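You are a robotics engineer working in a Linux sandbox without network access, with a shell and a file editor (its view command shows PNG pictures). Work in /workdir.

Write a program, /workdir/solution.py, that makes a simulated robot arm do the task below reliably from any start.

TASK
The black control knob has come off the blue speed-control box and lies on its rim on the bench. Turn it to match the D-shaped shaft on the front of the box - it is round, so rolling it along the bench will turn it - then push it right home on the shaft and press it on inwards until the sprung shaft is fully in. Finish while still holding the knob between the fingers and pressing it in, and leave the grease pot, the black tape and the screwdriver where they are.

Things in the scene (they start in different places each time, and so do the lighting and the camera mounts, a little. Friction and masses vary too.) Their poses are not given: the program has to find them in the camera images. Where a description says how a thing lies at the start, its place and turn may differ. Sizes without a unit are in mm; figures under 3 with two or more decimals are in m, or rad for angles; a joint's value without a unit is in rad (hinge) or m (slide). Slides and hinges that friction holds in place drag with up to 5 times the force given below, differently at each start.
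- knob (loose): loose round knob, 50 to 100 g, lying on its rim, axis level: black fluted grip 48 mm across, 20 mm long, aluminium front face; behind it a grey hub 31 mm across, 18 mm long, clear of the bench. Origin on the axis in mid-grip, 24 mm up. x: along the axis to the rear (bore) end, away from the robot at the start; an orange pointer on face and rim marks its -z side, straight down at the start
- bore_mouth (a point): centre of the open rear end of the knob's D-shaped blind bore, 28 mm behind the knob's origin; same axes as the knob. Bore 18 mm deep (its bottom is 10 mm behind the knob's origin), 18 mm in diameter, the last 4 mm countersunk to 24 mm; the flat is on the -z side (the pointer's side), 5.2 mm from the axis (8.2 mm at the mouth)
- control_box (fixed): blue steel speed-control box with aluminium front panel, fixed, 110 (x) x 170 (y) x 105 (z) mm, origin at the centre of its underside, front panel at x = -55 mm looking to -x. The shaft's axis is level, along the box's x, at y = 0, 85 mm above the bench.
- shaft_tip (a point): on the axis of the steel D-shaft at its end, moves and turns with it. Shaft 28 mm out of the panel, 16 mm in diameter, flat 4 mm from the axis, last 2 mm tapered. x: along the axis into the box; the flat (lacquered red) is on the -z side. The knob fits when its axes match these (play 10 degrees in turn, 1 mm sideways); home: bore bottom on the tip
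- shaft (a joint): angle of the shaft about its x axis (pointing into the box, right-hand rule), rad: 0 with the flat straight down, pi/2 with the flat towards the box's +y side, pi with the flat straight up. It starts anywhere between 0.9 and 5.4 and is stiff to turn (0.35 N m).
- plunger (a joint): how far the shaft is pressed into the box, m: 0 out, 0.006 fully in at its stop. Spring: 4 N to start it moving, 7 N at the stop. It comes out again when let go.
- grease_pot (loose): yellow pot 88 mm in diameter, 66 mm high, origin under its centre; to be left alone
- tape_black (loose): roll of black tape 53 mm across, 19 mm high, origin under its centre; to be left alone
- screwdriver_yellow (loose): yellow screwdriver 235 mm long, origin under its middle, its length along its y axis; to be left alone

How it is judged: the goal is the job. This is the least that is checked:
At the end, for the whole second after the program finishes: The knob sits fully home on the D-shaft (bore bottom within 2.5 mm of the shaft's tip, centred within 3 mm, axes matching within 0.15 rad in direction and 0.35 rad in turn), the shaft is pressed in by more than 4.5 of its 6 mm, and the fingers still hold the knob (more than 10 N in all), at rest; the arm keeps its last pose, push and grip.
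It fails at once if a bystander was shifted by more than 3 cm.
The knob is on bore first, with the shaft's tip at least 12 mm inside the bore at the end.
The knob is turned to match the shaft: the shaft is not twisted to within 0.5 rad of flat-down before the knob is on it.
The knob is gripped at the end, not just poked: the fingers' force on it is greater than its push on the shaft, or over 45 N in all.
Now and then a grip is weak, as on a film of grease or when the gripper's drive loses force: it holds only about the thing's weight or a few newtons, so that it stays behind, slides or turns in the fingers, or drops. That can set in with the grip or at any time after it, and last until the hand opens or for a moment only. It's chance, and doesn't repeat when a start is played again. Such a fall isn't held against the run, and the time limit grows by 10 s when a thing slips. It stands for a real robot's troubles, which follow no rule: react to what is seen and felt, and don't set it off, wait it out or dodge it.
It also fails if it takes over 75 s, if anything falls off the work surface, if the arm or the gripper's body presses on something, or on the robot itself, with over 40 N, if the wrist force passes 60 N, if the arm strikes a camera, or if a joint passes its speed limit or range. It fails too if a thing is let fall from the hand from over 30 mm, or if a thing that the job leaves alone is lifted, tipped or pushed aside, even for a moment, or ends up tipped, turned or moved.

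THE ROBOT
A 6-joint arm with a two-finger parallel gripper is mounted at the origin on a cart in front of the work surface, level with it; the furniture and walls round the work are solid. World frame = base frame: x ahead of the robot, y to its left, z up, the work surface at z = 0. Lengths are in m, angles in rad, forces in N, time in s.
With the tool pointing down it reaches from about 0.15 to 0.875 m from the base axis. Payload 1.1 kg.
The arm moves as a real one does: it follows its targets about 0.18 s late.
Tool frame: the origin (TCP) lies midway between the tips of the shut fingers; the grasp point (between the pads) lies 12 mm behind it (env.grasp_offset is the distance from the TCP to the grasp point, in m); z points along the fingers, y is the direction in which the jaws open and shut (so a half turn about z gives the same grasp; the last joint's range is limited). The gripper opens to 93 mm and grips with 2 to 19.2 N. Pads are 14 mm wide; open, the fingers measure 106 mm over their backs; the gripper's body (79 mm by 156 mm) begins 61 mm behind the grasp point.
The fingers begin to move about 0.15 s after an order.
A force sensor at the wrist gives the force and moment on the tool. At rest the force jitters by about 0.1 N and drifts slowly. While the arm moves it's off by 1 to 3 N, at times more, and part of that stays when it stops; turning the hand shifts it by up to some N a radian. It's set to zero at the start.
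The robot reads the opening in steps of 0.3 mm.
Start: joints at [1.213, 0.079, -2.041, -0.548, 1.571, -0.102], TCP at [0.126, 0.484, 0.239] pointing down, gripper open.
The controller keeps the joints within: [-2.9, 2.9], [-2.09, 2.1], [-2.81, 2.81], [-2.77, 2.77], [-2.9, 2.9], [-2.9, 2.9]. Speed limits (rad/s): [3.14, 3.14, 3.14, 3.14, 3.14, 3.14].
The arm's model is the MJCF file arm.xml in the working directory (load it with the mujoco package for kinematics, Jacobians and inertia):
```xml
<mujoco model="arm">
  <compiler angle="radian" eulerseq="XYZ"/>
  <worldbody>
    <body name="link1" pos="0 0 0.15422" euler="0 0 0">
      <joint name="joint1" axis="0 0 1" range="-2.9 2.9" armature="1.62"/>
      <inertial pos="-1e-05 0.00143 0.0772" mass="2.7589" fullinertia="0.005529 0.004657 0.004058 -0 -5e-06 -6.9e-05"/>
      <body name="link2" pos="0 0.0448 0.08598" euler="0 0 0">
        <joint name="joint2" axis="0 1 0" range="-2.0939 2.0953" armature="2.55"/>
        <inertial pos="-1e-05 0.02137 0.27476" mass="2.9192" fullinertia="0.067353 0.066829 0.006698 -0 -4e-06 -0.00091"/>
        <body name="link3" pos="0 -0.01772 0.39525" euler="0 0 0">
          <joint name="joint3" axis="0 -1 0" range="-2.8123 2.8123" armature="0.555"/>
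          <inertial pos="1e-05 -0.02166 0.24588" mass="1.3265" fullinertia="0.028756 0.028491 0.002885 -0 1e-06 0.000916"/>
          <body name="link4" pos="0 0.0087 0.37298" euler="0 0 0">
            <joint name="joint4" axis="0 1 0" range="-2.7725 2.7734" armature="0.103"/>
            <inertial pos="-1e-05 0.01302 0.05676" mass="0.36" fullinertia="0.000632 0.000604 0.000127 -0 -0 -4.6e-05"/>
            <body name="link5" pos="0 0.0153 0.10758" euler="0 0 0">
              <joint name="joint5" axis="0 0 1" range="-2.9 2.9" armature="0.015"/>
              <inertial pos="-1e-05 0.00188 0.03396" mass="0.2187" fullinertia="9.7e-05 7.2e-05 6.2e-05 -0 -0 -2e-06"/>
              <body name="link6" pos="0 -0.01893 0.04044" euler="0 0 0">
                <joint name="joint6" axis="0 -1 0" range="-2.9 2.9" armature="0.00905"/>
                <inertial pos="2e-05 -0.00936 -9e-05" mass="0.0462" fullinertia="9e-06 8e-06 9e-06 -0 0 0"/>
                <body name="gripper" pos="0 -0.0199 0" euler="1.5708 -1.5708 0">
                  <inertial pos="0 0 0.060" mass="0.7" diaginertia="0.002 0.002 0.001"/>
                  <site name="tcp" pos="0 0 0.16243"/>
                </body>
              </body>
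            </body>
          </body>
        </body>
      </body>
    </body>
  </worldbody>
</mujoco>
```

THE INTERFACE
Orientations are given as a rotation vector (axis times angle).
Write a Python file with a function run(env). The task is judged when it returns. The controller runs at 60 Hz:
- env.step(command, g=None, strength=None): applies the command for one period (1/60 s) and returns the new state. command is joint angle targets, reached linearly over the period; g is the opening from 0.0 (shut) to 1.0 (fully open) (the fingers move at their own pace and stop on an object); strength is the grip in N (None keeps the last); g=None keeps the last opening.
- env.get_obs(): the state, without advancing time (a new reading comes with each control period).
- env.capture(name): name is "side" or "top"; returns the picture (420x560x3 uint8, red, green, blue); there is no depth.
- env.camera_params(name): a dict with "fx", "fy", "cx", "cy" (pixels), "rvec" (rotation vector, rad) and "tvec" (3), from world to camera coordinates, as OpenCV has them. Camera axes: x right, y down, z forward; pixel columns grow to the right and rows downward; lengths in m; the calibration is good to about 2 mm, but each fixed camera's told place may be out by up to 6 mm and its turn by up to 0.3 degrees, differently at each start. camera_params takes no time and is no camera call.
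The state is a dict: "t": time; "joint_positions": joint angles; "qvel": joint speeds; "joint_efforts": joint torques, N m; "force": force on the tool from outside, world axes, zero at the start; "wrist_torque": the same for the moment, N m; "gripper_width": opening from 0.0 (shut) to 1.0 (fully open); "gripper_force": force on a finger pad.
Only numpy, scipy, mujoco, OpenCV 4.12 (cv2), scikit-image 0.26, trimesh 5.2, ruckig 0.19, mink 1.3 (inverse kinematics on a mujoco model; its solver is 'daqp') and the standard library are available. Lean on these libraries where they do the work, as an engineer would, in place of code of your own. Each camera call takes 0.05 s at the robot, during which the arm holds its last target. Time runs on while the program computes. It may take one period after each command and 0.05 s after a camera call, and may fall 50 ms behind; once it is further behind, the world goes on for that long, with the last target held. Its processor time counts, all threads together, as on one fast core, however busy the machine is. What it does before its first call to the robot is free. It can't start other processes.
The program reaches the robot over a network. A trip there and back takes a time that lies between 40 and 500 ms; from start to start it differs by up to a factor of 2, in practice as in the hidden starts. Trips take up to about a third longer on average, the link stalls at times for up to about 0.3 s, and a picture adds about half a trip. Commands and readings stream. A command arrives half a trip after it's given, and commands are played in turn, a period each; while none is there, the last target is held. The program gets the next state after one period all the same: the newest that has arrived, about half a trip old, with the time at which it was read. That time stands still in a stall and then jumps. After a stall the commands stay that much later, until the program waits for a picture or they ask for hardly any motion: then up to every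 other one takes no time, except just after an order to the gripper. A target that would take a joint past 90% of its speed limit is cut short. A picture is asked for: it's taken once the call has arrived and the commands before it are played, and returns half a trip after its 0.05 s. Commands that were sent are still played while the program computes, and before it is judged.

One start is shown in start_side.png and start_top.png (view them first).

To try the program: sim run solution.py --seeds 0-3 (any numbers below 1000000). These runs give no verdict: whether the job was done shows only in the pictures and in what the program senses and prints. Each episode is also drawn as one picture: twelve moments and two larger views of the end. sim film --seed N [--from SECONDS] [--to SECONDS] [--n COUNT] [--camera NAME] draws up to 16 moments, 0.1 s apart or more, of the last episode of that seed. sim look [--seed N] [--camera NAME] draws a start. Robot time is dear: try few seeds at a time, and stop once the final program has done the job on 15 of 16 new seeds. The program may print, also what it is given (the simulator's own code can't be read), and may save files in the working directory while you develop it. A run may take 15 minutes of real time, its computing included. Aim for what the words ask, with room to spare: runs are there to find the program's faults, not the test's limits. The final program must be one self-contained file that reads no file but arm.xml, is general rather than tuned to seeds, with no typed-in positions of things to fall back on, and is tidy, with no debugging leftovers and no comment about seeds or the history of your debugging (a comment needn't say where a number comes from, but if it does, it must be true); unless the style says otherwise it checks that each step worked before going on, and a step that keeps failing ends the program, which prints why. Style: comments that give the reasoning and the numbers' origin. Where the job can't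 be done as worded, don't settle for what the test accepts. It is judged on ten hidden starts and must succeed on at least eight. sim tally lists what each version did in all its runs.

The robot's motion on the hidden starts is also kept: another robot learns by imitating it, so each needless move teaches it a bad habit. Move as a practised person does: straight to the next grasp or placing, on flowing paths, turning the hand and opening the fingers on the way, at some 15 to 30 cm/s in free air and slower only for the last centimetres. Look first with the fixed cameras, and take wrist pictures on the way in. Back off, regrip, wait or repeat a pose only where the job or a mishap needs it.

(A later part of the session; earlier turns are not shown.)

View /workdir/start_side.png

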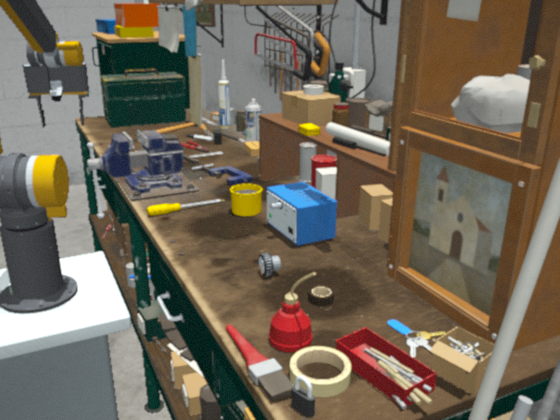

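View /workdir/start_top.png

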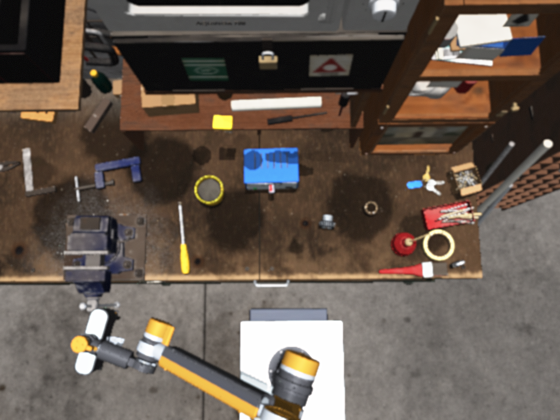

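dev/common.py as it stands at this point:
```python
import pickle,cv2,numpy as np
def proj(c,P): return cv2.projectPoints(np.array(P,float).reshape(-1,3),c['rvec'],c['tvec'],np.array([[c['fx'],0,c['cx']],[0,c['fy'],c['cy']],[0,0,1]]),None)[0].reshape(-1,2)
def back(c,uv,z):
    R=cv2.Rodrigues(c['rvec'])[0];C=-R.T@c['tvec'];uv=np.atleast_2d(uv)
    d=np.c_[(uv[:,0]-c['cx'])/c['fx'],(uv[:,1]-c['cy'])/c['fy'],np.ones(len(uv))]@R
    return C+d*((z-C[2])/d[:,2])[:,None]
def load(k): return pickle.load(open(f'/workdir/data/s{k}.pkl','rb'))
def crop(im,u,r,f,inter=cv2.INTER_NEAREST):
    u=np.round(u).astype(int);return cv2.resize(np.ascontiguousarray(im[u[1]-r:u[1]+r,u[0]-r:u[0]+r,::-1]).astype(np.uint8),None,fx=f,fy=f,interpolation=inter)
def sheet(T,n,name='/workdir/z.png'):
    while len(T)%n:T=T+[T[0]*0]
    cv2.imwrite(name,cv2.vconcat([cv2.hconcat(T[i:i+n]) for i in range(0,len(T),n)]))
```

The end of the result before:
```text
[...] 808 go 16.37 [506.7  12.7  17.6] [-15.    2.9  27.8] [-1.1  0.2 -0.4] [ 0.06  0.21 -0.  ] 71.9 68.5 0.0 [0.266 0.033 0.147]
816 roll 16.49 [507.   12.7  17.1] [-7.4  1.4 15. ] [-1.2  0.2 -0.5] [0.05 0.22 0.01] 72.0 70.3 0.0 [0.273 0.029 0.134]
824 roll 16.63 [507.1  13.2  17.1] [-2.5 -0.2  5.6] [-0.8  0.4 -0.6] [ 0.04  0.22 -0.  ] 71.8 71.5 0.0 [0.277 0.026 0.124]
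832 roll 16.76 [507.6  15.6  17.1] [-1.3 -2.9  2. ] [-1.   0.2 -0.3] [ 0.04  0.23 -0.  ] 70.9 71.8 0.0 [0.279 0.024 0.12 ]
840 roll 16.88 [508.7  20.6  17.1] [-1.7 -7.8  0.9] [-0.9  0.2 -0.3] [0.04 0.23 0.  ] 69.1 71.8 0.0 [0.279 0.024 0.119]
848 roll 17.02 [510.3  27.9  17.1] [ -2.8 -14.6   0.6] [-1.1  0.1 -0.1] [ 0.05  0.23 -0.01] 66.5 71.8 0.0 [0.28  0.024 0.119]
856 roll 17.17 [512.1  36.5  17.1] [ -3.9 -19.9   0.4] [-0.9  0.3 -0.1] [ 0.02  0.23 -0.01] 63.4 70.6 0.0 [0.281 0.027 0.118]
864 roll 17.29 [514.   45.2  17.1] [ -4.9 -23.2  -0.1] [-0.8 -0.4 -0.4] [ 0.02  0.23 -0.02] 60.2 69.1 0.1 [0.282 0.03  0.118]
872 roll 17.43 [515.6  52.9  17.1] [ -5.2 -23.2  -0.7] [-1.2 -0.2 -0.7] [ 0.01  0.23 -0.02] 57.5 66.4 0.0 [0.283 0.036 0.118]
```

```bash
cd /workdir; cat > solution.py <<'E'
"""Put the control knob back on its D-shaft and press the shaft in.

1. Both fixed cameras find the box, the knob and the turn of the shaft's flat.
2. The open hand comes down round the knob and one finger pushes it along the bench, so that it
   rolls to the shaft's turn; the fingers close on its rim as it gets there.
3. The knob is carried to the shaft and looked at once more. The cameras' told places are several
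   mm out, but that error cancels between the knob and the shaft next to it.
4. It is pushed on by feel, turned a little if the flats do not meet, and pressed to the stop.

Poses are 4x4 matrices; units are m, rad, N and s. Sizes come from the task sheet unless a comment
says otherwise.
"""
from itertools import product

import cv2
import mujoco
import numpy as np
from numpy.linalg import inv, norm, solve
from ruckig import InputParameter, Ruckig, Trajectory
from scipy.spatial.distance import cdist

cv2.setNumThreads(1)
rad, deg = np.radians, np.degrees
DT = 1 / 60

RIM = 0.024                     # radius of the knob's grip
MOUTH = 0.028                   # knob's origin to the mouth of its bore
BORE = 0.018                    # depth of the bore
PRESSED = BORE + 0.006          # mouth past the free shaft's tip when home and pressed fully in
TIP = (-0.083, 0, 0.085)        # the free shaft's tip in the box's frame
SHAFT_TURNS = np.linspace(0.9, 5.4, 91)
# Ways the knob can rest, as (tilt of its axis, height of its origin): on its rim, leaning on rim
# and hub (8.5 mm step over 18 mm = 25 degrees), on its face, on its hub.
RESTS = ((0, RIM), (rad(25), 0.026), (rad(-90), 0.010), (rad(90), MOUTH))

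STROKE = 0.093                  # full opening of the gripper
GRIP = 19.2                     # full grip: the push on the shaft is carried by friction alone
REACH_PAST = 0.008              # finger tips past the knob's axis: pads on the rim, tips off the bench
SLACK = 0.014                   # gap from each open finger to the rim; the cameras were up to 9 mm out
STANDOFF = 0.012                # mouth to shaft tip for the last look, enough to tell the two apart
WORK_AREA = np.array([[0.34, -0.36], [0.78, 0.40]])   # stretch of bench that is searched and used

# The hand as boxes in the tool frame (x, y, z ranges); the split of its 79 mm depth into a slim body
# and a housing on the -x side was read off the camera pictures.
BODY = ((-0.022, 0.022), (-0.078, 0.078), (-0.145, -0.072))
HOUSING = ((-0.058, -0.020), (-0.017, 0.017), (-0.105, -0.062))


class Mishap(Exception):
    """A step did not work out; the job can be taken up again from a fresh look."""


class Failure(Exception):
    """The job cannot go on."""


# ---------------------------------------------------------------------------------------- geometry

def shift(x, y, z):
    T = np.eye(4)
    T[:3, 3] = x, y, z
    return T


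def turn(axis, angle):
    T = np.eye(4)
    T[:3, :3] = cv2.Rodrigues(np.eye(3)["xyz".index(axis)] * float(angle))[0]
    return T


def apply(T, points):
    return np.asarray(points) @ T[:3, :3].T + T[:3, 3]


def rotvec(A, B):
    """Rotation from pose A to pose B, in world axes."""
    return cv2.Rodrigues(B[:3, :3] @ A[:3, :3].T)[0].ravel()


def wrap(angle):
    return (angle + np.pi) % (2 * np.pi) - np.pi


def heading(T):
    return np.arctan2(T[1, 0], T[0, 0])


def twist(T):
    """Turn of a pose about its own x axis: 0 with its -z side down."""
    return np.arctan2(T[2, 1], T[2, 2])


def corners(solid):
    return np.array(list(product(*solid)))


def drum(xs, radius):
    """Points round a cylinder on the x axis."""
    return np.array([[x, radius * np.cos(a), radius * np.sin(a)]
                     for x in xs for a in np.arange(8) * np.pi / 4])


def fingers(width, half=0.007):
    """The two fingers as boxes in the tool frame; they are 6.5 mm thick."""
    return [((-half, half), y, (-0.073, 0))
            for y in ((width / 2, width / 2 + 0.0065), (-width / 2 - 0.0065, -width / 2))]


def grasp(pitch):
    """Tool pose in the knob's frame: jaws across the rim, fingers `pitch` down from the axis."""
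    return turn("y", pitch + np.pi / 2) @ turn("z", np.pi) @ shift(0, 0, REACH_PAST)


def ease(u):
    """Minimum-jerk ramp from 0 to 1."""
    u = np.clip(u, 0, 1)
    return u ** 3 * (10 - 15 * u + 6 * u * u)


KNOB_HULL = np.vstack([drum((-0.010, 0.010), RIM), drum((MOUTH,), 0.0155)])
BOX = ((-0.055, 0.055), (-0.085, 0.085), (0, 0.105))


# ------------------------------------------------------------------------------------------ vision
# A pixel is 2 to 3 mm and the fit has 1 mm of play, so poses are found by drawing the known shapes
# and moving them until the drawing matches the picture to a fraction of a pixel.

MISS = np.float32(9)            # depth of a ray that hits nothing


class Camera:
    def __init__(self, params):
        self.R = cv2.Rodrigues(np.array(params["rvec"], float))[0]
        self.pos = -self.R.T @ params["tvec"]
        self.focal = np.array([params["fx"], params["fy"]])
        self.centre = np.array([params["cx"], params["cy"]])

    def project(self, points):
        p = (np.asarray(points) - self.pos) @ self.R.T
        return p[..., :2] / p[..., 2:] * self.focal + self.centre

    def rays(self, pixels):
        d = (np.asarray(pixels, float) - self.centre) / self.focal
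        return np.concatenate([d, np.ones_like(d[..., :1])], -1) @ self.R

    def at_height(self, pixels, z):
        d = self.rays(pixels)
        return self.pos + d * (z - self.pos[2]) / d[..., 2:]


def cast(origin, rays, x=None, y=None, z=None, radius=None):
    """Depth and face (0-2: x, y, z; 3: round) at which rays enter a box or a cylinder on x."""
    count = rays.shape[1]
    enter, leave = np.zeros(count, np.float32), np.full(count, MISS)
    face = np.zeros(count, np.int8)
    spans = []
    for k, limits in enumerate((x, y, z)):
        if limits is not None:
            a, b = (np.float32(limit - origin[k]) / (rays[k] + np.float32(1e-12)) for limit in limits)
            spans.append((k, np.minimum(a, b), np.maximum(a, b)))
    if radius is not None:
        slope = rays[1] ** 2 + rays[2] ** 2
        middle = -(origin[1] * rays[1] + origin[2] * rays[2]) / slope
        square = (np.float32(radius ** 2) - (origin[1] * rays[2] - origin[2] * rays[1]) ** 2 / slope) / slope
        half = np.sign(square) * np.sqrt(np.abs(square))
        spans.append((3, middle - half, middle + half))
    for k, near, far in spans:
        face[near > enter] = k
        enter, leave = np.maximum(enter, near), np.minimum(leave, far)
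    return np.where(enter < leave, enter, MISS), face


class Patch:
    """The part of a picture round some points, with several rays to each pixel."""

    def __init__(self, camera, picture, points, margin, samples=8, backdrop=None):
        pixels = camera.project(points)
        self.lo = np.maximum(np.floor(pixels.min(0) - margin).astype(int), 0)
        hi = np.minimum(np.ceil(pixels.max(0) + margin).astype(int), picture.shape[1::-1])
        window = np.s_[self.lo[1]:hi[1], self.lo[0]:hi[0]]
        self.camera, self.shape = camera, picture[window].shape[:2]
        self.colours = picture[window].reshape(-1, 3).astype(np.float32)
        # Fibonacci lattice within the pixel: no two samples share a row or a column.
        k = np.arange(samples)
        lattice = (np.c_[k, k * {5: 2, 8: 3, 13: 5}[samples] % samples] + 0.5) / samples - 0.5
        grid = np.stack(np.meshgrid(np.arange(self.lo[0], hi[0]), np.arange(self.lo[1], hi[1])), -1)
        self.rays = camera.rays(grid.reshape(1, -1, 2) + lattice[:, None]).reshape(-1, 3).T.astype(np.float32)
        # What lies behind is a smooth colour field, times an earlier picture if there is one.
        u, v = np.meshgrid(np.linspace(0, 2, self.shape[1]), np.linspace(0, 2, self.shape[0]))
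        self.field = np.array([(np.maximum(0, 1 - abs(u - i)) * np.maximum(0, 1 - abs(v - j))).ravel()
                               for i in range(3) for j in range(3)], np.float32)
        self.backdrop = None if backdrop is None else backdrop[window].reshape(-1, 3).T / np.float32(100)
        self.visible = np.ones(len(self.colours), np.float32)
        self.weight = self.visible.copy()
        self.residual = None

    def local(self, T):
        """The camera's place and the rays in the frame T."""
        R = T[:3, :3].T
        return (R @ (self.camera.pos - T[:3, 3])).astype(np.float32), R.astype(np.float32) @ self.rays

    def soften(self, layers):
        """Per-ray layers to per-pixel ones, with the blur fitted to the box's edges (0.75 px)."""
        pixels = np.array(layers, np.float32).reshape(len(layers), -1, *self.shape).mean(1)
        return np.array([cv2.GaussianBlur(p, (5, 5), 0.75).ravel() for p in pixels])

    def mismatch(self, layers, cover):
        """Weighted difference from the picture once each layer has its best-fitting colour."""
        drawn = self.soften(layers + [cover])
        behind = self.field * (1 - drawn[-1])

        def leftover(background, values):
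            A = np.vstack([drawn[:-1], background])
            W = A * self.weight ** 2
            return values - A.T @ solve((W @ A.T).astype(float) + 1e-3 * np.eye(len(A)), W @ values)

        if self.backdrop is None:
            self.residual = leftover(behind, self.colours)
        else:
            self.residual = np.stack([leftover(behind * b, c) for b, c in zip(self.backdrop, self.colours.T)], 1)
        return (self.residual * self.weight[:, None]).ravel()

    def reweigh(self):
        """Play down pixels that are far off (shadows, markings, clutter): Cauchy loss, 25 levels."""
        self.weight = (self.visible / np.sqrt(1 + (self.residual ** 2).sum(1) / 25 ** 2)).astype(np.float32)

    def hide(self, rays):
        """Leave out the pixels touched by these rays."""
        self.visible = (self.soften([rays])[0] < 0.15).astype(np.float32)
        self.weight = self.visible.copy()


def refine(mismatch, start, steps, patches, rounds=10):
    """Robust Gauss-Newton. Drawings change ray by ray, so slopes are taken over about half a pixel."""
    x, steps = np.array(start, float), np.array(steps)
    for i in range(rounds):
        if i:
            mismatch(x)
            for patch in patches:
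                patch.reweigh()
        J = np.array([(mismatch(x + e) - mismatch(x - e)) / 2 for e in np.diag(steps)])
        move = np.clip(-solve(J @ J.T + 1e-3 * np.eye(len(x)), J @ mismatch(x)), -3, 3)
        x += move * steps
        if i > 1 and abs(move).max() < 0.1:
            break
    return x


def draw_box(patch, box):
    """Layers for lid, walls, panel and panel's top edge. Feet and panel sizes are fitted to pictures."""
    origin, rays = patch.local(box)
    case, case_face = cast(origin, rays, (-0.0545, 0.0545), BOX[1], (0.009, 0.105))
    plate, plate_face = cast(origin, rays, (-0.0563, 0), (-0.080, 0.080), (0.014, 0.100))
    blue, panel = case < plate, plate < case
    return [blue & (case_face == 2), blue & (case_face < 2),
            panel & (plate_face < 2), panel & (plate_face == 2)], blue | panel


def knob_depth(origin, rays):
    return cast(origin, rays, (-0.010, 0.010), radius=RIM), cast(origin, rays, (0, MOUTH), radius=0.0155)


def draw_knob(patch, knob):
    """Layers for face disc, dark edges, hub end, and the shaded flutes and hub.

    The disc's radius (19 mm) and the flutes' length (16 mm) are fitted to pictures.
    """
    origin, rays = patch.local(knob)
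    (grip_depth, grip_face), (hub_depth, hub_face) = knob_depth(origin, rays)
    grip, hub = grip_depth < hub_depth, hub_depth < grip_depth
    x, y, z = origin[:, None] + rays * np.minimum(grip_depth, hub_depth)
    r = np.hypot(y, z) + np.float32(1e-9)
    disc = grip & (grip_face == 0) & (x < 0) & (r < 0.019)
    flutes = grip & (grip_face == 3) & (abs(x) < 0.008)
    barrel = hub & (hub_face == 3)
    layers = [disc, grip & ~disc & ~flutes, hub & ~barrel & (r > 0.012), hub & ~barrel & (r <= 0.012)]
    for part in (flutes, barrel):
        layers += [part, part * y / r, part * z / r]
    return layers, grip | hub


def hand_depth(patch, hand):
    """Depth of the hand along each ray; the fingers are taken a little wide, as they taper."""
    origin, rays = patch.local(hand)
    return np.min([cast(origin, rays, *solid)[0] for solid in fingers(2 * RIM, 0.009) + [BODY, HOUSING]], 0)


class Eyes:
    """The two fixed cameras and what they have shown of the scene."""

    def __init__(self, env):
        self.env = env
        self.cameras = {name: Camera(env.camera_params(name)) for name in ("top", "side")}
        self.box = None

    def capture(self, *names):
        return {name: self.env.capture(name) for name in names or self.cameras}

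    @property
    def shaft(self):
        return self.box @ shift(*TIP)

    def correct(self, error):
        """Take out an error common to all that is seen."""
        for camera in self.cameras.values():
            camera.pos = camera.pos - error
        self.box = shift(*-error) @ self.box

    def find_box(self, pictures):
        """Place the box, and bring the two cameras into agreement on it."""
        top, side = self.cameras["top"], self.cameras["side"]
        picture = pictures["top"].astype(int)
        blue = (picture[..., 2] - picture[..., 0] > 40) & (picture[..., 2] > 1.15 * picture[..., 1])
        count, labels, stats, _ = cv2.connectedComponentsWithStats(blue.astype(np.uint8))
        for label in 1 + np.argsort(-stats[1:, cv2.CC_STAT_AREA])[:4]:
            lid = top.at_height(np.argwhere(labels == label)[:, ::-1], BOX[2][1])
            centre, size, angle = cv2.minAreaRect(lid[:, :2].astype(np.float32))
            if np.allclose(sorted(size), (0.110, 0.170), atol=0.025):
                break
        else:
            raise Failure("the blue box is not in the top picture")
        yaw = rad((angle + (0 if size[0] < size[1] else 90) + 90) % 180 - 90)

        def placed(x, y, yaw):
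            return shift(x, y, 0) @ turn("z", yaw)

        patch = Patch(top, pictures["top"], apply(placed(*centre, yaw), corners(BOX)), 4, 5)
        x, y, yaw = refine(lambda v: patch.mismatch(*draw_box(patch, placed(*v))),
                           (*centre, yaw), (0.001, 0.001, 0.015), [patch])
        patch = Patch(side, pictures["side"], apply(placed(x, y, yaw), corners(BOX)), 9, 5)
        fit = refine(lambda v: patch.mismatch(*draw_box(patch, shift(*v[:2] @ side.R[:2]) @ placed(x, y, v[2]))),
                     (0, 0, yaw), (0.0015, 0.0015, 0.015), [patch], 16)
        side.pos = side.pos - fit[:2] @ side.R[:2]
        self.box = placed(x, y, (yaw + fit[2]) / 2)
        # Across the side view both cameras have a say, so the truth is taken to lie halfway.
        self.correct(-0.5 * fit[0] * side.R[0] * (1, 1, 0))

    def shaft_odds(self, pictures):
        """Probability of each of SHAFT_TURNS, from the red strip and the shaft's outline.

        With the flat down and to the left neither camera sees any red, and the answer is broad.
        """
        misfit = np.zeros(len(SHAFT_TURNS))
        for name, picture in pictures.items():
            camera = self.cameras[name]
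            patch = Patch(camera, picture, apply(self.shaft, drum((0, 0.026), 0.008)), 2, 13)
            behind, box_cover = draw_box(patch, self.box)
            # The bare panel gives the white balance, so that steel has no redness.
            bare = apply(self.box, list(product([-0.056], np.linspace(-0.04, 0.04, 9), (0.04, 0.05, 0.06))))
            u, v = camera.project(bare).round().astype(int).T
            white = np.median(picture[v, u], 0)
            red, green, _ = (patch.colours * white.mean() / white).T
            for i, angle in enumerate(SHAFT_TURNS):
                layers, cover = self._draw_shaft(patch, angle)
                drawn = patch.soften(layers + [layer & ~cover for layer in behind] + [cover | box_cover])
                A = np.vstack([drawn[:-1], patch.field * (1 - drawn[-1])]).astype(float)
                # Brightness is free. Redness is tied to 135 levels on the lacquer (its mean in the
                # pictures) and to 0 on steel, or any angle could be explained by odd colours.
                free = len(A) - len(layers)
                tie = np.r_[3, 0.3, [50] * (len(layers) - 2), [0.05] * free]
                usual = np.r_[135, 60, np.zeros(len(A) - 2)]
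                redness = solve(A @ A.T + np.diag(tie), A @ (red - green) + tie * usual)
                grey = (red + green) / 2 - 130
                grey = grey - A.T @ solve(A @ A.T + 0.05 * np.eye(len(A)), A @ grey)
                misfit[i] += np.log(0.36 * grey @ grey + ((red - green - A.T @ redness) ** 2).sum()
                                    + tie @ (redness - usual) ** 2)
        odds = np.exp(-6 * (misfit - misfit.min()))
        return odds / odds.sum()

    def _draw_shaft(self, patch, angle):
        """Layers for strip, red mark on the end, and steel. Strip and collar sizes are fitted to pictures."""
        origin, rays = patch.local(self.shaft @ turn("x", angle))
        panel = 0.0267
        depth, face = cast(origin, rays, (0.0003, panel), z=(-0.004, 1), radius=0.008)
        collar_depth = cast(origin, rays, (0.0257, panel), radius=0.0112)[0]
        strip_depth = cast(origin, rays, (0.0048, 0.025), (-0.0039, 0.0039), (-0.0049, 0))[0]
        strip = strip_depth < np.minimum(depth, collar_depth)
        steel, collar = (depth < collar_depth) & ~strip, (collar_depth < depth) & ~strip
        _, y, z = origin[:, None] + rays * depth
        end, barrel = steel & (face == 0), steel & (face == 3)
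        return [strip, end & (z < -0.001) & (abs(y) < 0.004), end, steel & (face == 2), collar,
                barrel, barrel * y / 0.008, barrel * z / 0.008], strip | steel | collar

    def find_knob(self, pictures, rests):
        """Pose of the knob on the bench (pointer taken as down) and the way it rests."""
        top, picture = self.cameras["top"], pictures["top"]
        # The bench is brown and the knob neutral: blue less 0.55 red is near 0 on the bench, in light
        # or shade. The layers' levels are the knob's typical ones in that measure.
        neutral = (picture[..., 2] - 0.55 * picture[..., 0]).astype(np.float32)
        levels = np.array([70, 15, 90, 40, 45, 0, 0, 100, 0, 0])
        outline = np.vstack([apply(self.box, corners(BOX)), apply(self.shaft, drum((0,), 0.008))])
        cv2.fillConvexPoly(neutral, cv2.convexHull(top.project(outline).round().astype(np.int32)), 0)
        area = top.project(corners((*WORK_AREA.T, (0,))))
        (u0, v0), (u1, v1) = area.min(0).astype(int), area.max(0).astype(int)
        middle = np.r_[WORK_AREA.mean(0), RIM]
        patch = Patch(top, picture, middle + corners([(-0.03, 0.03)] * 2 + [(0,)]), 3, 5)
        inset = top.project(middle) - patch.lo
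        matches = []
        for tilt, height in rests:
            for yaw in rad(np.arange(0, 360, 15) if abs(tilt) < 1 else [0]):
                layers, _ = draw_knob(patch, shift(*middle) @ turn("z", yaw) @ turn("y", tilt))
                template = (levels @ patch.soften(layers)).reshape(patch.shape).astype(np.float32)
                scores = cv2.matchTemplate(neutral[v0:v1, u0:u1], template, cv2.TM_CCOEFF_NORMED)
                _, score, _, at = cv2.minMaxLoc(scores)
                matches.append((score, tilt, height, yaw, top.at_height(inset + at + (u0, v0), height)))
        matches.sort(key=lambda match: -match[0])
        if matches[0][0] < 0.7:
            raise Mishap("the knob is not to be seen on the bench")

        # The rests look much alike from above, so the best match of each is tried in both pictures.
        place = matches[0][4]
        fits = []
        for tilt, height in rests:
            near = [m for m in matches if m[1] == tilt and norm(m[4] - place) < 0.03]
            if not near:
                continue
            patches = [Patch(self.cameras[name], image, place + corners([(-0.026, 0.026)] * 3), 3)
                       for name, image in pictures.items()]

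            def placed(v):
                return shift(v[0], v[1], height) @ turn("z", v[2]) @ turn("y", tilt)

            fit = refine(lambda v: np.concatenate([p.mismatch(*draw_knob(p, placed(v))) for p in patches]),
                         (*near[0][4][:2], near[0][3]), (0.001, 0.001, 0.04), patches)
            misfit = sum(np.log1p((p.residual ** 2).sum(1) / 25 ** 2).sum() for p in patches)
            fits.append((misfit, placed(fit), tilt))
        return min(fits, key=lambda fit: fit[0])[1:]

    def find_held_knob(self, pictures, expected, hand, axes, backdrops=None):
        """Fit the knob between the fingers, free to shift or turn only by the given `axes`.

        `axes` are indices into (x, y, z, pitch) of the level frame at the expected pose.
        """
        level = shift(*expected[:3, 3]) @ turn("z", heading(expected))

        def placed(values):
            v = np.zeros(4)
            v[list(axes)] = values
            return level @ shift(*v[:3]) @ turn("y", v[3]) @ inv(level) @ expected

        def patches_at(knob, margin):
            patches = [Patch(self.cameras[name], picture, apply(knob, KNOB_HULL), margin,
                             backdrop=backdrops[name] if backdrops else None)
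                       for name, picture in pictures.items()]
            for patch in patches:
                (grip, _), (hub, _) = knob_depth(*patch.local(knob))
                patch.hide(hand_depth(patch, hand) < np.minimum(grip, hub))
            return patches

        values = np.zeros(len(axes))
        steps = np.array([0.001, 0.001, 0.001, 0.04])[list(axes)]
        patches = patches_at(expected, 5)
        values = refine(lambda v: np.concatenate([p.mismatch(*draw_knob(p, placed(v))) for p in patches]),
                        values, steps, patches, 14)
        return placed(values)

    def pointer_scores(self, pictures, knob, hand=None):
        """Turns from the knob's given pose, and how much orange the pointer explains at each."""
        turns = rad(np.arange(-180, 180, 4))
        scores = np.zeros(len(turns))
        for name, picture in pictures.items():
            patch = Patch(self.cameras[name], picture, apply(knob, KNOB_HULL), 3)
            (grip, _), (hub, _) = knob_depth(*patch.local(knob))
            solid = np.minimum(grip, hub)
            if hand is not None:
                solid = np.minimum(solid, hand_depth(patch, hand))
            patch.mismatch(*draw_knob(patch, knob))
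            orange = patch.residual[:, 0] - patch.residual[:, 1]
            for i, angle in enumerate(turns):
                # A 4 mm bar standing proud of face and rim, about 80 levels more red than green.
                bar = cast(*patch.local(knob @ turn("x", angle)), (-0.0112, -0.007), (-0.002, 0.002), (-0.0245, -0.002))
                drawn = 80 * patch.soften([bar[0] < solid])[0]
                scores[i] += 2 * drawn @ orange - drawn @ drawn
        return turns, scores

    def find_clutter(self, picture, knob):
        """Everything else on the bench, as points (x, y, height of the thing there)."""
        top = self.cameras["top"]
        red, green, blue = picture.astype(int).transpose(2, 0, 1)
        value = picture.max(2)
        yellow = (red - blue > 70) & (green - blue > 55) & (green > 0.7 * red)
        found = (yellow | (value.astype(int) - cv2.medianBlur(value, 25) > 45)).astype(np.uint8)
        for known in (apply(self.box, 1.08 * corners(BOX)), apply(self.shaft, drum((-0.004, 0.028), 0.014)),
                      apply(knob, 1.25 * KNOB_HULL)):
            cv2.fillConvexPoly(found, cv2.convexHull(top.project(known).round().astype(np.int32)), 0)
        count, labels, stats, centres = cv2.connectedComponentsWithStats(found)
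        points = [apply(self.box, [(x, y, 0.105) for x in np.linspace(*BOX[0], 12) for y in np.linspace(*BOX[1], 18)]),
                  apply(self.shaft, list(product((0, 0.01, 0.02), (-0.008, 0.008), (0.008,))))]
        for label in np.flatnonzero(stats[:, cv2.CC_STAT_AREA] >= 12)[1:]:     # smaller ones are specks
            left, upper, width, height = stats[label, :4]
            v, u = np.nonzero(labels[upper:upper + height, left:left + width] == label)
            pixels = np.c_[u + left, v + upper]
            # Only the pot is both yellow and broad; tape and screwdriver are under 30 mm high.
            bright = pixels[yellow[pixels[:, 1], pixels[:, 0]]]
            pot = len(bright) > 60 and min(cv2.minAreaRect(bright.astype(np.float32))[1]) > 20
            spots = top.at_height(pixels[::2], 0.066 if pot else 0.015)
            spots[:, 2] = 0.066 if pot else 0.030
            points.append(spots[np.all((spots[:, :2] > WORK_AREA[0]) & (spots[:, :2] < WORK_AREA[1] + 0.05), 1)])
        return np.vstack(points)


# ------------------------------------------------------------------------------------------ motion

class Arm:
    def __init__(self, env, model):
        self.env, self.model, self.data = env, model, mujoco.MjData(model)
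        self.state = env.get_obs()
        self.q = np.array(self.state["joint_positions"])     # last target
        self.width = STROKE                                    # last ordered opening

    def fk(self, q):
        self.data.qpos[:] = q
        mujoco.mj_kinematics(self.model, self.data)
        T = shift(*self.data.site_xpos[0])
        T[:3, :3] = self.data.site_xmat[0].reshape(3, 3)
        return T

    def ik(self, goal, q):
        """Joints for a tool pose, by Newton steps from q; None if out of reach or near a limit."""
        J = np.zeros((6, 6))
        for _ in range(40):
            T = self.fk(q)
            error = np.r_[goal[:3, 3] - T[:3, 3], rotvec(T, goal)]
            if abs(error).max() < 3e-5:
                return q if np.all(abs(q) < self.model.jnt_range[:, 1] - 0.05) else None
            mujoco.mj_comPos(self.model, self.data)
            mujoco.mj_jacSite(self.model, self.data, J[:3], J[3:], 0)
            step = J.T @ solve(J @ J.T + 1e-6 * np.eye(6), error)
            q = q + step * min(1, 0.4 / abs(step).max())
        return None

    def chain(self, poses, q):
        """Joints for poses in turn, each solved from the one before; None if any is out of reach."""
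        joints = []
        for pose in poses:
            q = self.ik(pose, q)
            if q is None:
                return None
            joints.append(q)
        return joints

    @property
    def target(self):
        return self.fk(self.q)

    @property
    def pose(self):
        return self.fk(self.state["joint_positions"])

    @property
    def opening(self):
        return self.state["gripper_width"] * STROKE

    def send(self, q, width=None):
        self.q = q
        self.width = self.width if width is None else width
        self.state = self.env.step(q, self.width / STROKE, GRIP)

    def send_pose(self, pose, width=None):
        q = self.ik(pose, self.q)
        if q is None:
            raise Mishap("the hand's pose is out of reach")
        self.send(q, width)

    def wait(self, done, limit, width=None):
        """Hold still until done() or for `limit` seconds; says which."""
        for _ in range(int(limit / DT)):
            self.send(self.q, width)
            if done():
                return True
        return False

    def settle(self):
        """Readings are up to half a second behind the orders: wait until they show the arm there."""
        self.wait(lambda: norm((self.pose - self.target)[:3, 3]) < 0.001, 1.0)

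    @staticmethod
    def curve(controls, count):
        """Bezier curve in joint space: it cannot leave the joints' ranges, and ends along its last leg."""
        u = np.linspace(0, 1, count)[:, None]
        points = [np.asarray(c) for c in controls]
        while len(points) > 1:
            points = [a * (1 - u) + b * u for a, b in zip(points, points[1:])]
        return points[0]

    def timed(self, controls, speed=0.3):
        """Targets, one per period, along a curve at an even speed with a soft start and end."""
        path = self.curve(controls, 80)
        travel = norm(np.diff([self.fk(q)[:3, 3] for q in path], axis=0), axis=1)
        # A radian of any joint counts as 0.2 m, which keeps the joints under half their speed limit.
        length = np.r_[0, np.cumsum(np.hypot(travel, 1e-6).clip(0.2 * abs(np.diff(path, axis=0)).max(1)))]
        move, law = InputParameter(1), Trajectory(1)
        move.target_position = [length[-1]]
        move.max_velocity, move.max_acceleration, move.max_jerk = [speed], [0.7], [2.5]
        Ruckig(1).calculate(move, law)
        along = [law.at_time(t)[0][0] for t in np.linspace(0, law.duration, int(law.duration / DT) + 2)[1:]]
        return np.stack([np.interp(along, length, joint) for joint in path.T], 1)

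    def room(self, q, width, clutter, held=None):
        """Clearance to spare from bench and clutter (negative: too close).

        Sideways 12 mm is asked for, as places come from the cameras; upwards 3 mm, as heights are known.
        """
        hand = self.fk(q)
        face = list(product(BODY[0], np.linspace(*BODY[1], 9), BODY[2]))
        tips = [(x, y, z) for xs, ys, _ in fingers(width) for x in xs for y in ys for z in (0, -0.025, -0.05)]
        points = apply(hand, np.vstack([face, corners(HOUSING), tips]))
        # The housing of joint 4 hangs lowest of the arm: 45 mm in radius, from the pictures.
        wrist = self.data.xpos[4] + np.outer((0, -0.04), self.data.xmat[4].reshape(3, 3)[:, 1])
        points = np.vstack([points, wrist - (0, 0, 0.055)])
        floor = points[:, 2].min() - 0.002
        if held is not None:
            points = np.vstack([points, apply(hand @ held, KNOB_HULL)])
        points = points[points[:, 2] < 0.12]
        if not len(points):
            return floor
        beside = cdist(points[:, :2], clutter[:, :2]) - 0.012
        above = points[:, 2:] - clutter[:, 2] - 0.003
        return min(floor, np.maximum(beside, above).min())


# ----------------------------------------------------------------------------------------- the job

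class Job:
    def __init__(self, env, model):
        self.eyes, self.arm = Eyes(env), Arm(env, model)
        self.first = self.eyes.capture()
        self.eyes.find_box(self.first)
        self.odds = self.eyes.shaft_odds(self.first)
        self.aim = self.odds @ SHAFT_TURNS          # turn at which the knob is offered to the shaft
        self.clutter = None
        self.held = None                            # the knob's pose in the tool frame

    def say(self, text):
        print(f"{self.arm.state['t']:5.1f} s  {text}")

    def knob_at(self, depth, angle, aside=(0, 0)):
        """Pose of the knob with its mouth `depth` past the free shaft's tip."""
        return self.eyes.shaft @ shift(depth - MOUTH, *aside) @ turn("x", angle)

    def gripping(self):
        return abs(self.arm.opening - 2 * RIM) < 0.003 and self.arm.state["gripper_force"] > 0.6 * GRIP

    # ---- rolling and gripping

    @staticmethod
    def rolling_pose(knob, way, lean, pitch, travel, slack):
        """Hand pose with the pushing finger on the rim of a knob that has rolled by `travel`.

        `way` is the sense of the turn about the knob's axis. A finger that pushes a wheel at axle height
        jams it once its friction passes 1; leaning the hand back, so that it pushes from a little below,
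        raises that limit to cos / (1 - sin), which is 1.3 at 15 degrees.
        """
        level = shift(*knob[:3, 3]) @ turn("z", heading(knob))
        return level @ shift(0, -way * travel, 0) @ turn("x", -way * lean) @ shift(0, -way * slack, 0) @ grasp(pitch)

    def plan_roll(self, knob):
        """The easiest clear way to roll the knob to the shaft's turn, or None if there is none.

        What is not rolled is left to the hand, which is best upright at the shaft: the knob is then
        in sight of both cameras and can still be turned either way.
        """
        options = []
        for way, lean, left, pitch in product((1, -1), rad((15, 0)), rad((0, 15, 30, -15)), rad((65, 78))):
            angle = (way * (self.aim - twist(knob)) - lean - left + 0.1) % (2 * np.pi) - 0.1
            # A leaning hand needs some travel in hand, or a camera error leaves the closing to the wrong finger.
            if angle * RIM > (0.010 if lean else -0.003):
                cost = angle + 2.5 * abs(left) + 8 * (rad(15) - lean) * (angle > 0.4) + 5 * pitch
                options.append((cost, way, lean, pitch, angle * RIM, left))
        for _, way, lean, pitch, travel, left in sorted(options):
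            def hand(u):
                return self.rolling_pose(knob, way, lean, pitch, -SLACK + u * (travel + SLACK), SLACK * (1 - u))

            start = hand(0)
            controls = self.descent(start)
            stroke = controls and self.arm.chain([hand(u) for u in (0.33, 0.67, 1)], controls[-1])
            if not stroke:
                continue
            held = inv(hand(1)) @ shift(*(hand(1) @ inv(grasp(pitch)))[:3, 3]) @ turn("z", heading(knob))
            end = (hand(1) @ held)[:2, 3]
            wide = 2 * (RIM + SLACK)
            checks = [(q, wide, None) for q in self.arm.curve(controls, 12)[4:]]
            checks += [(stroke[0], wide, None), (stroke[1], wide - SLACK, None), (stroke[2], 2 * RIM, held)]
            if (np.all(end > WORK_AREA[0] + 0.02) and np.all(end < WORK_AREA[1])
                    and all(self.arm.room(q, w, self.clutter, h) > 0 for q, w, h in checks)):
                return controls, way, lean, pitch, travel
        return None

    def descent(self, goal):
        """Control points from where the arm is to a pose, staying high and ending straight down."""
        height = max(self.arm.target[2, 3] - goal[2, 3], 0.05)
        joints = self.arm.chain([shift(0, 0, h) @ goal for h in (height, min(height, 0.09), 0)], self.arm.q)
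        return joints and [self.arm.q] + joints

    def roll_and_grip(self, knob, plan):
        controls, way, lean, pitch, travel = plan
        arm = self.arm
        self.say(f"rolling the knob {travel * 1000:.0f} mm to the {'right' if way > 0 else 'left'}")
        down = arm.timed(controls)
        # Braking a minimum-jerk stroke peaks at 5.8 L / T^2. The knob stayed on the finger at
        # 0.18 m/s^2 and ran on ahead at 0.54.
        count = int(np.sqrt(5.8 * (travel + SLACK) / 0.18) / DT)
        overlap = 15                # the stroke's slow first quarter second rounds off the descent
        opening, wide = arm.width, 2 * (RIM + SLACK)
        for i, q in enumerate(down[:-overlap]):
            arm.send(q, opening + (wide - opening) * ease(1.5 * i / len(down)))
        for i in range(count):
            u = (i + 1) / count
            slack = SLACK * (1 - ease(u))
            pose = self.rolling_pose(knob, way, lean, pitch, -SLACK + ease(u) * (travel + SLACK), slack)
            if i < overlap:
                pose = arm.fk(down[i - overlap]) @ inv(arm.fk(down[-1])) @ pose
            arm.send_pose(pose, 2 * (RIM + slack) + 0.002)
        self.close()

        # The fingers have centred the knob, so any sideways offset seen now is the cameras' error. It was
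        # in the first look too, so the distance between the two looks is the distance truly rolled.
        hand = arm.pose
        expected = shift(*(hand @ inv(grasp(pitch)))[:2, 3], RIM) @ turn("z", heading(knob))
        pictures = self.eyes.capture()
        seen = self.eyes.find_held_knob(pictures, expected, hand, (0, 1))
        rolled = -(inv(expected) @ seen)[1, 3] + (inv(expected) @ knob)[1, 3]
        seen = seen @ turn("x", twist(knob) + rolled / RIM)
        turns, scores = self.eyes.pointer_scores(pictures, seen, hand)
        self.say(f"seen {((inv(expected) @ seen)[:3, 3] * 1000).round(1)} turn {deg(twist(seen)) % 360:.0f} pointer {deg(turns[scores.argmax()]):.0f} {scores.max():.0f} {scores[45]:.0f}")
        self.hold(seen, hand)

    def close(self):
        """Close on the rim; if the grip comes up weak, open and close once more."""
        for _ in range(2):
            if self.arm.wait(self.gripping, 1.5, RIM):
                return
            if abs(self.arm.opening - 2 * RIM) > 0.003:
                break
            self.say("the grip is weak; gripping afresh")
            self.release()
        raise Mishap(f"no grip on the rim (opening {self.arm.opening * 1000:.0f} mm)")

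    def release(self):
        self.arm.wait(lambda: self.arm.opening > 2 * RIM + 0.008, 1.5, 2 * (RIM + SLACK))
        self.held = None

    def hold(self, seen, hand):
        """Note the knob's pose in the hand, and correct the cameras by its offset from mid-jaw."""
        error = (inv(hand) @ seen)[1, 3] * hand[:3, 1]
        error = error * (1, 1, 0) / (1 - hand[2, 1] ** 2)
        self.eyes.correct(error)
        self.clutter = self.clutter - error
        self.held = inv(hand) @ shift(*-error) @ seen

    # ---- carrying

    def carry(self):
        """Take the knob to just before the shaft, turned to match, and look at it there."""
        arm = self.arm
        goal = self.knob_at(-STANDOFF, self.aim) @ inv(self.held)
        for back in (0.015, 0.04, 0.08):
            lift = shift(*(0, 0, 0.04) - (back - 0.015) * self.eyes.box[:3, 0]) @ arm.target
            joints = arm.chain([lift, shift(*-back * self.eyes.box[:3, 0]) @ goal, goal], arm.q)
            if joints and all(arm.room(q, 2 * RIM, self.clutter, self.held) > -0.004
                              for q in arm.curve([arm.q] + joints, 12)[1:]):
                break
        else:
            raise Mishap("no clear way to the shaft")
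        for q in arm.timed([arm.q] + joints):
            arm.send(q)
            if not self.gripping():
                raise Mishap("the grip gave way while carrying")
        arm.wait(lambda: False, 0.15)       # the arm follows 0.18 s late
        pictures = self.eyes.capture()
        arm.send(arm.q)
        hand = arm.pose
        expected = hand @ self.held
        seen = self.eyes.find_held_knob(pictures, expected, hand, (0, 1, 2, 3), self.first)
        turns, scores = self.eyes.pointer_scores(pictures, seen, hand)
        self.say(f"at shaft {(self.eyes.box[:3,:3].T@(seen-expected)[:3,3] * 1000).round(1)} pitch {deg(np.arcsin(-seen[2,0])):.1f} hand roll {deg(np.arcsin(-hand[2,1])):.0f} pointer {deg(turns[scores.argmax()]):.0f} {scores.max():.0f} {scores[45]:.0f}")
        level = expected.copy()
        level[:2, 3] = seen[:2, 3]
        self.hold(level, hand)


class Fitting:
    """Pushing the held knob onto the shaft by feel.

    Readings come some 0.4 s after the orders, too late to stop on contact. The shaft's spring makes
    up for that: the target never leads the last place that was felt to be free by more than the spring
    and the arm (about 3 N/mm, measured) can take up.
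    """
    TOUCH = 2.5         # between the sensor's error in slow motion (about 1 N) and the spring's 4 N
    PUSH = 11.0         # well over the spring's 7 N, well under what the grip can carry
    ENTERED = 0.011     # the flats meet within 6 mm (countersink and taper); past this the knob is on

    def __init__(self, job):
        self.job, self.arm = job, job.arm
        start = inv(job.eyes.shaft) @ self.arm.target @ job.held
        self.depth, self.aside = start[0, 3] + MOUTH, start[1:3, 3]
        self.angle = job.aim + wrap(twist(start) - job.aim)
        self.centre, self.aim = np.zeros(2), job.aim
        self.speed = 0.0
        readings = []
        for _ in range(4):
            self.arm.send(self.arm.q)
            readings.append(self.arm.state["force"])
        self.zero = np.mean(readings, 0)
        self.force = np.zeros(3)            # smoothed, in the shaft's axes
        self.felt_depth, self.felt_angle = self.depth, self.angle
        self.free = -0.001                  # deepest place known to be free

    @property
    def push(self):
        return -self.force[0]

    def step(self, depth, turn_rate=rad(45)):
        """One period towards `depth` and self.aim, giving way to sideways force."""
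        job = self.job
        wanted = np.clip((depth - self.depth) / 0.15, -0.03, 0.03)
        self.speed += np.clip(wanted - self.speed, -0.2 * DT, 0.2 * DT)
        self.depth += self.speed * DT
        self.angle += np.clip((self.aim - self.angle) / 0.1, -turn_rate, turn_rate) * DT
        # 0.3 mm/s per N against 3 N/mm settles in about a second, slow enough for the delay.
        sideways = self.force[1:] - np.clip(self.force[1:], -1, 1)
        self.centre = np.clip(self.centre + 0.0003 * sideways * DT, -0.005, 0.005)
        self.aside = self.aside + np.clip((self.centre - self.aside) / 0.1, -0.02, 0.02) * DT
        self.arm.send_pose(job.knob_at(self.depth, self.angle, self.aside) @ inv(job.held))

        self.force += 0.25 * (job.eyes.shaft[:3, :3].T @ (self.arm.state["force"] - self.zero) - self.force)
        felt = inv(job.eyes.shaft) @ self.arm.pose @ job.held
        self.felt_depth = felt[0, 3] + MOUTH
        self.felt_angle = self.angle + wrap(twist(felt) - self.angle)
        if self.push < self.TOUCH:
            self.free = max(self.free, self.felt_depth)
        if norm(self.force) > 30:
            raise Mishap("too much force on the knob")
        if not job.gripping():
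            raise Mishap("the grip gave way at the shaft")

    def advance(self):
        """Go in until the knob is on the shaft (True) or is stopped at the mouth (False)."""
        stopped = 0.0
        while self.free < self.ENTERED:
            before = self.free
            self.step(self.free + 0.0065)
            stopped = stopped + DT if self.free < before + 1e-5 and self.push > self.TOUCH else 0.0
            if stopped > 0.5:
                return False
        return True

    def seek_flat(self, ends):
        """Turn to each of `ends` against the sprung shaft, until it springs into the bore."""
        for end in ends:
            self.aim, way = end, np.sign(end - self.angle)
            while abs(self.angle - end) > 0.01:
                self.step(self.free + 0.0065, rad(20))
                if self.push < self.TOUCH:
                    self.aim = self.felt_angle + way * rad(4)
                    self.job.say(f"sprang at {deg(self.felt_angle):.0f}")
                    if self.advance():
                        return
                    self.aim = end
        raise Mishap("the flats did not meet")

    def press(self):
        """Slide home and press until the force shows the shaft at its stop."""
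        steady = 0.0
        for _ in range(int(6 / DT)):
            lead = max(self.free + 0.0085, self.felt_depth + (self.PUSH - self.push) / 3000)
            self.step(min(lead, PRESSED + 0.010))
            steady = steady + DT if self.push > self.PUSH - 1.5 else 0.0
            if steady > 0.2:
                return
        raise Mishap("the push did not build up")


def run(env):
    model = mujoco.MjModel.from_xml_path("arm.xml")
    job = Job(env, model)
    knob, _ = job.eyes.find_knob(job.first, RESTS[:1])
    job.clutter = job.eyes.find_clutter(job.first["top"], knob)
    job.say(f"aim {deg(job.aim):.0f} +- {deg(np.sqrt(job.odds @ (SHAFT_TURNS - job.aim) ** 2)):.0f}")
    job.roll_and_grip(knob, job.plan_roll(knob))
    job.carry()
    fit = Fitting(job)
    if not fit.advance():
        job.say(f"stopped at {fit.free * 1000:.1f} {fit.force.round(1)}")
        fit.seek_flat(job.aim + rad(np.array([20, -35, 40])))
    job.say(f"on {fit.force.round(1)}")
    fit.press()
    job.say(f"pressed free {fit.free * 1000:.1f} depth {fit.felt_depth * 1000:.1f} {fit.force.round(1)} centre {(fit.centre * 1000).round(1)}")
    return job, fit
E
cat > dev/fake.py <<'E'
import sys;sys.path.insert(0,'/workdir')
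from common import *
import solution as S, mujoco, time
from solution import *
class Env:
    def __init__(s,d):s.d=d
    def camera_params(s,n):return s.d['cam'][n]
    def capture(s,n):return s.d[n][0]
    def get_obs(s):return s.d['obs']
model=mujoco.MjModel.from_xml_path('/workdir/arm.xml')
if __name__=='__main__':
  T=[]
  for k in range(24):
    d=load(k);t0=time.time();job=Job(Env(d),model);t1=time.time()
    knob,_=job.eyes.find_knob(job.first,RESTS[:1]);job.clutter=job.eyes.find_clutter(job.first['top'],knob);t2=time.time()
    plan=job.plan_roll(knob);t3=time.time()
    print(k,'aim %.0f+-%.0f'%(deg(job.aim),deg(np.sqrt(job.odds@(SHAFT_TURNS-job.aim)**2))),knob[:2,3].round(3),round(deg(heading(knob))),plan and (plan[1],round(deg(plan[2])),round(deg(plan[3])),round(plan[4]*1e3),round(len(job.arm.timed(plan[0]))/60,1),plan[0][-1].round(1)),np.diff([t0,t1,t2,t3]).round(2),len(job.clutter))
    im=cv2.resize(d['top'][0][...,::-1],None,fx=2,fy=2)
    for p in job.clutter:cv2.circle(im,tuple((job.eyes.cameras['top'].project(p)*2+.5).astype(int)),1,(0,255,0) if p[2]<.04 else(255,0,255),-1)
    u=(job.eyes.cameras['top'].project([.54,0,0])*2).astype(int);T.append(cv2.resize(im[u[1]-165:u[1]+165,u[0]-300:u[0]+260],(448,264)))
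  sheet(T,4)
E
export OMP_NUM_THREADS=1 OPENBLAS_NUM_THREADS=1; python dev/fake.py
```

View /workdir/z.png

```text
0 aim 190+-4 [ 0.665 -0.083] 18 None [0.14 0.11 0.05] 1042
1 aim 188+-4 [0.635 0.042] -10 None [0.15 0.1  0.05] 981
2 aim 119+-5 [ 0.641 -0.047] 14 None [0.12 0.1  0.05] 1088
3 aim 232+-3 [ 0.592 -0.06 ] 61 None [0.11 0.1  0.05] 967
4 aim 219+-3 [ 0.669 -0.094] 36 None [0.11 0.1  0.05] 878
5 aim 64+-11 [0.682 0.109] 13 None [0.11 0.08 0.04] 917
6 aim 250+-4 [0.675 0.052] 17 None [0.12 0.1  0.05] 1013
7 aim 265+-6 [ 0.69  -0.004] -1 None [0.12 0.06 0.05] 943
8 aim 153+-3 [ 0.653 -0.044] -20 None [0.12 0.1  0.05] 921
9 aim 64+-8 [ 0.662 -0.077] 104 None [0.16 0.1  0.05] 981
10 aim 291+-4 [ 0.644 -0.03 ] 23 None [0.13 0.1  0.05] 958
11 aim 72+-11 [0.64  0.052] 3 None [0.12 0.09 0.05] 979
12 aim 168+-4 [ 0.662 -0.044] -7 None [0.14 0.1  0.05] 1127
13 aim 274+-8 [0.647 0.037] 36 None [0.12 0.1  0.05] 916
14 aim 275+-8 [0.679 0.066] 24 None [0.13 0.09 0.05] 933
15 aim 162+-5 [0.681 0.066] 18 None [0.11 0.1  0.05] 900
16 aim 228+-3 [ 0.674 -0.045] -16 None [0.11 0.09 0.05] 912
17 aim 169+-4 [0.617 0.038] -12 None [0.12 0.1  0.05] 975
18 aim 68+-11 [ 0.631 -0.029] -24 None [0.11 0.1  0.04] 878
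19 aim 121+-5 [0.651 0.142] -9 None [0.11 0.09 0.05] 1013
20 aim 226+-3 [ 0.662 -0.05 ] 3 None [0.11 0.1  0.05] 798
21 aim 296+-14 [0.657 0.031] 59 None [0.15 0.1  0.05] 876
22 aim 221+-4 [0.661 0.018] 13 None [0.12 0.1  0.05] 1066
23 aim 73+-12 [ 0.64  -0.062] -13 None [0.11 0.07 0.05] 916
```

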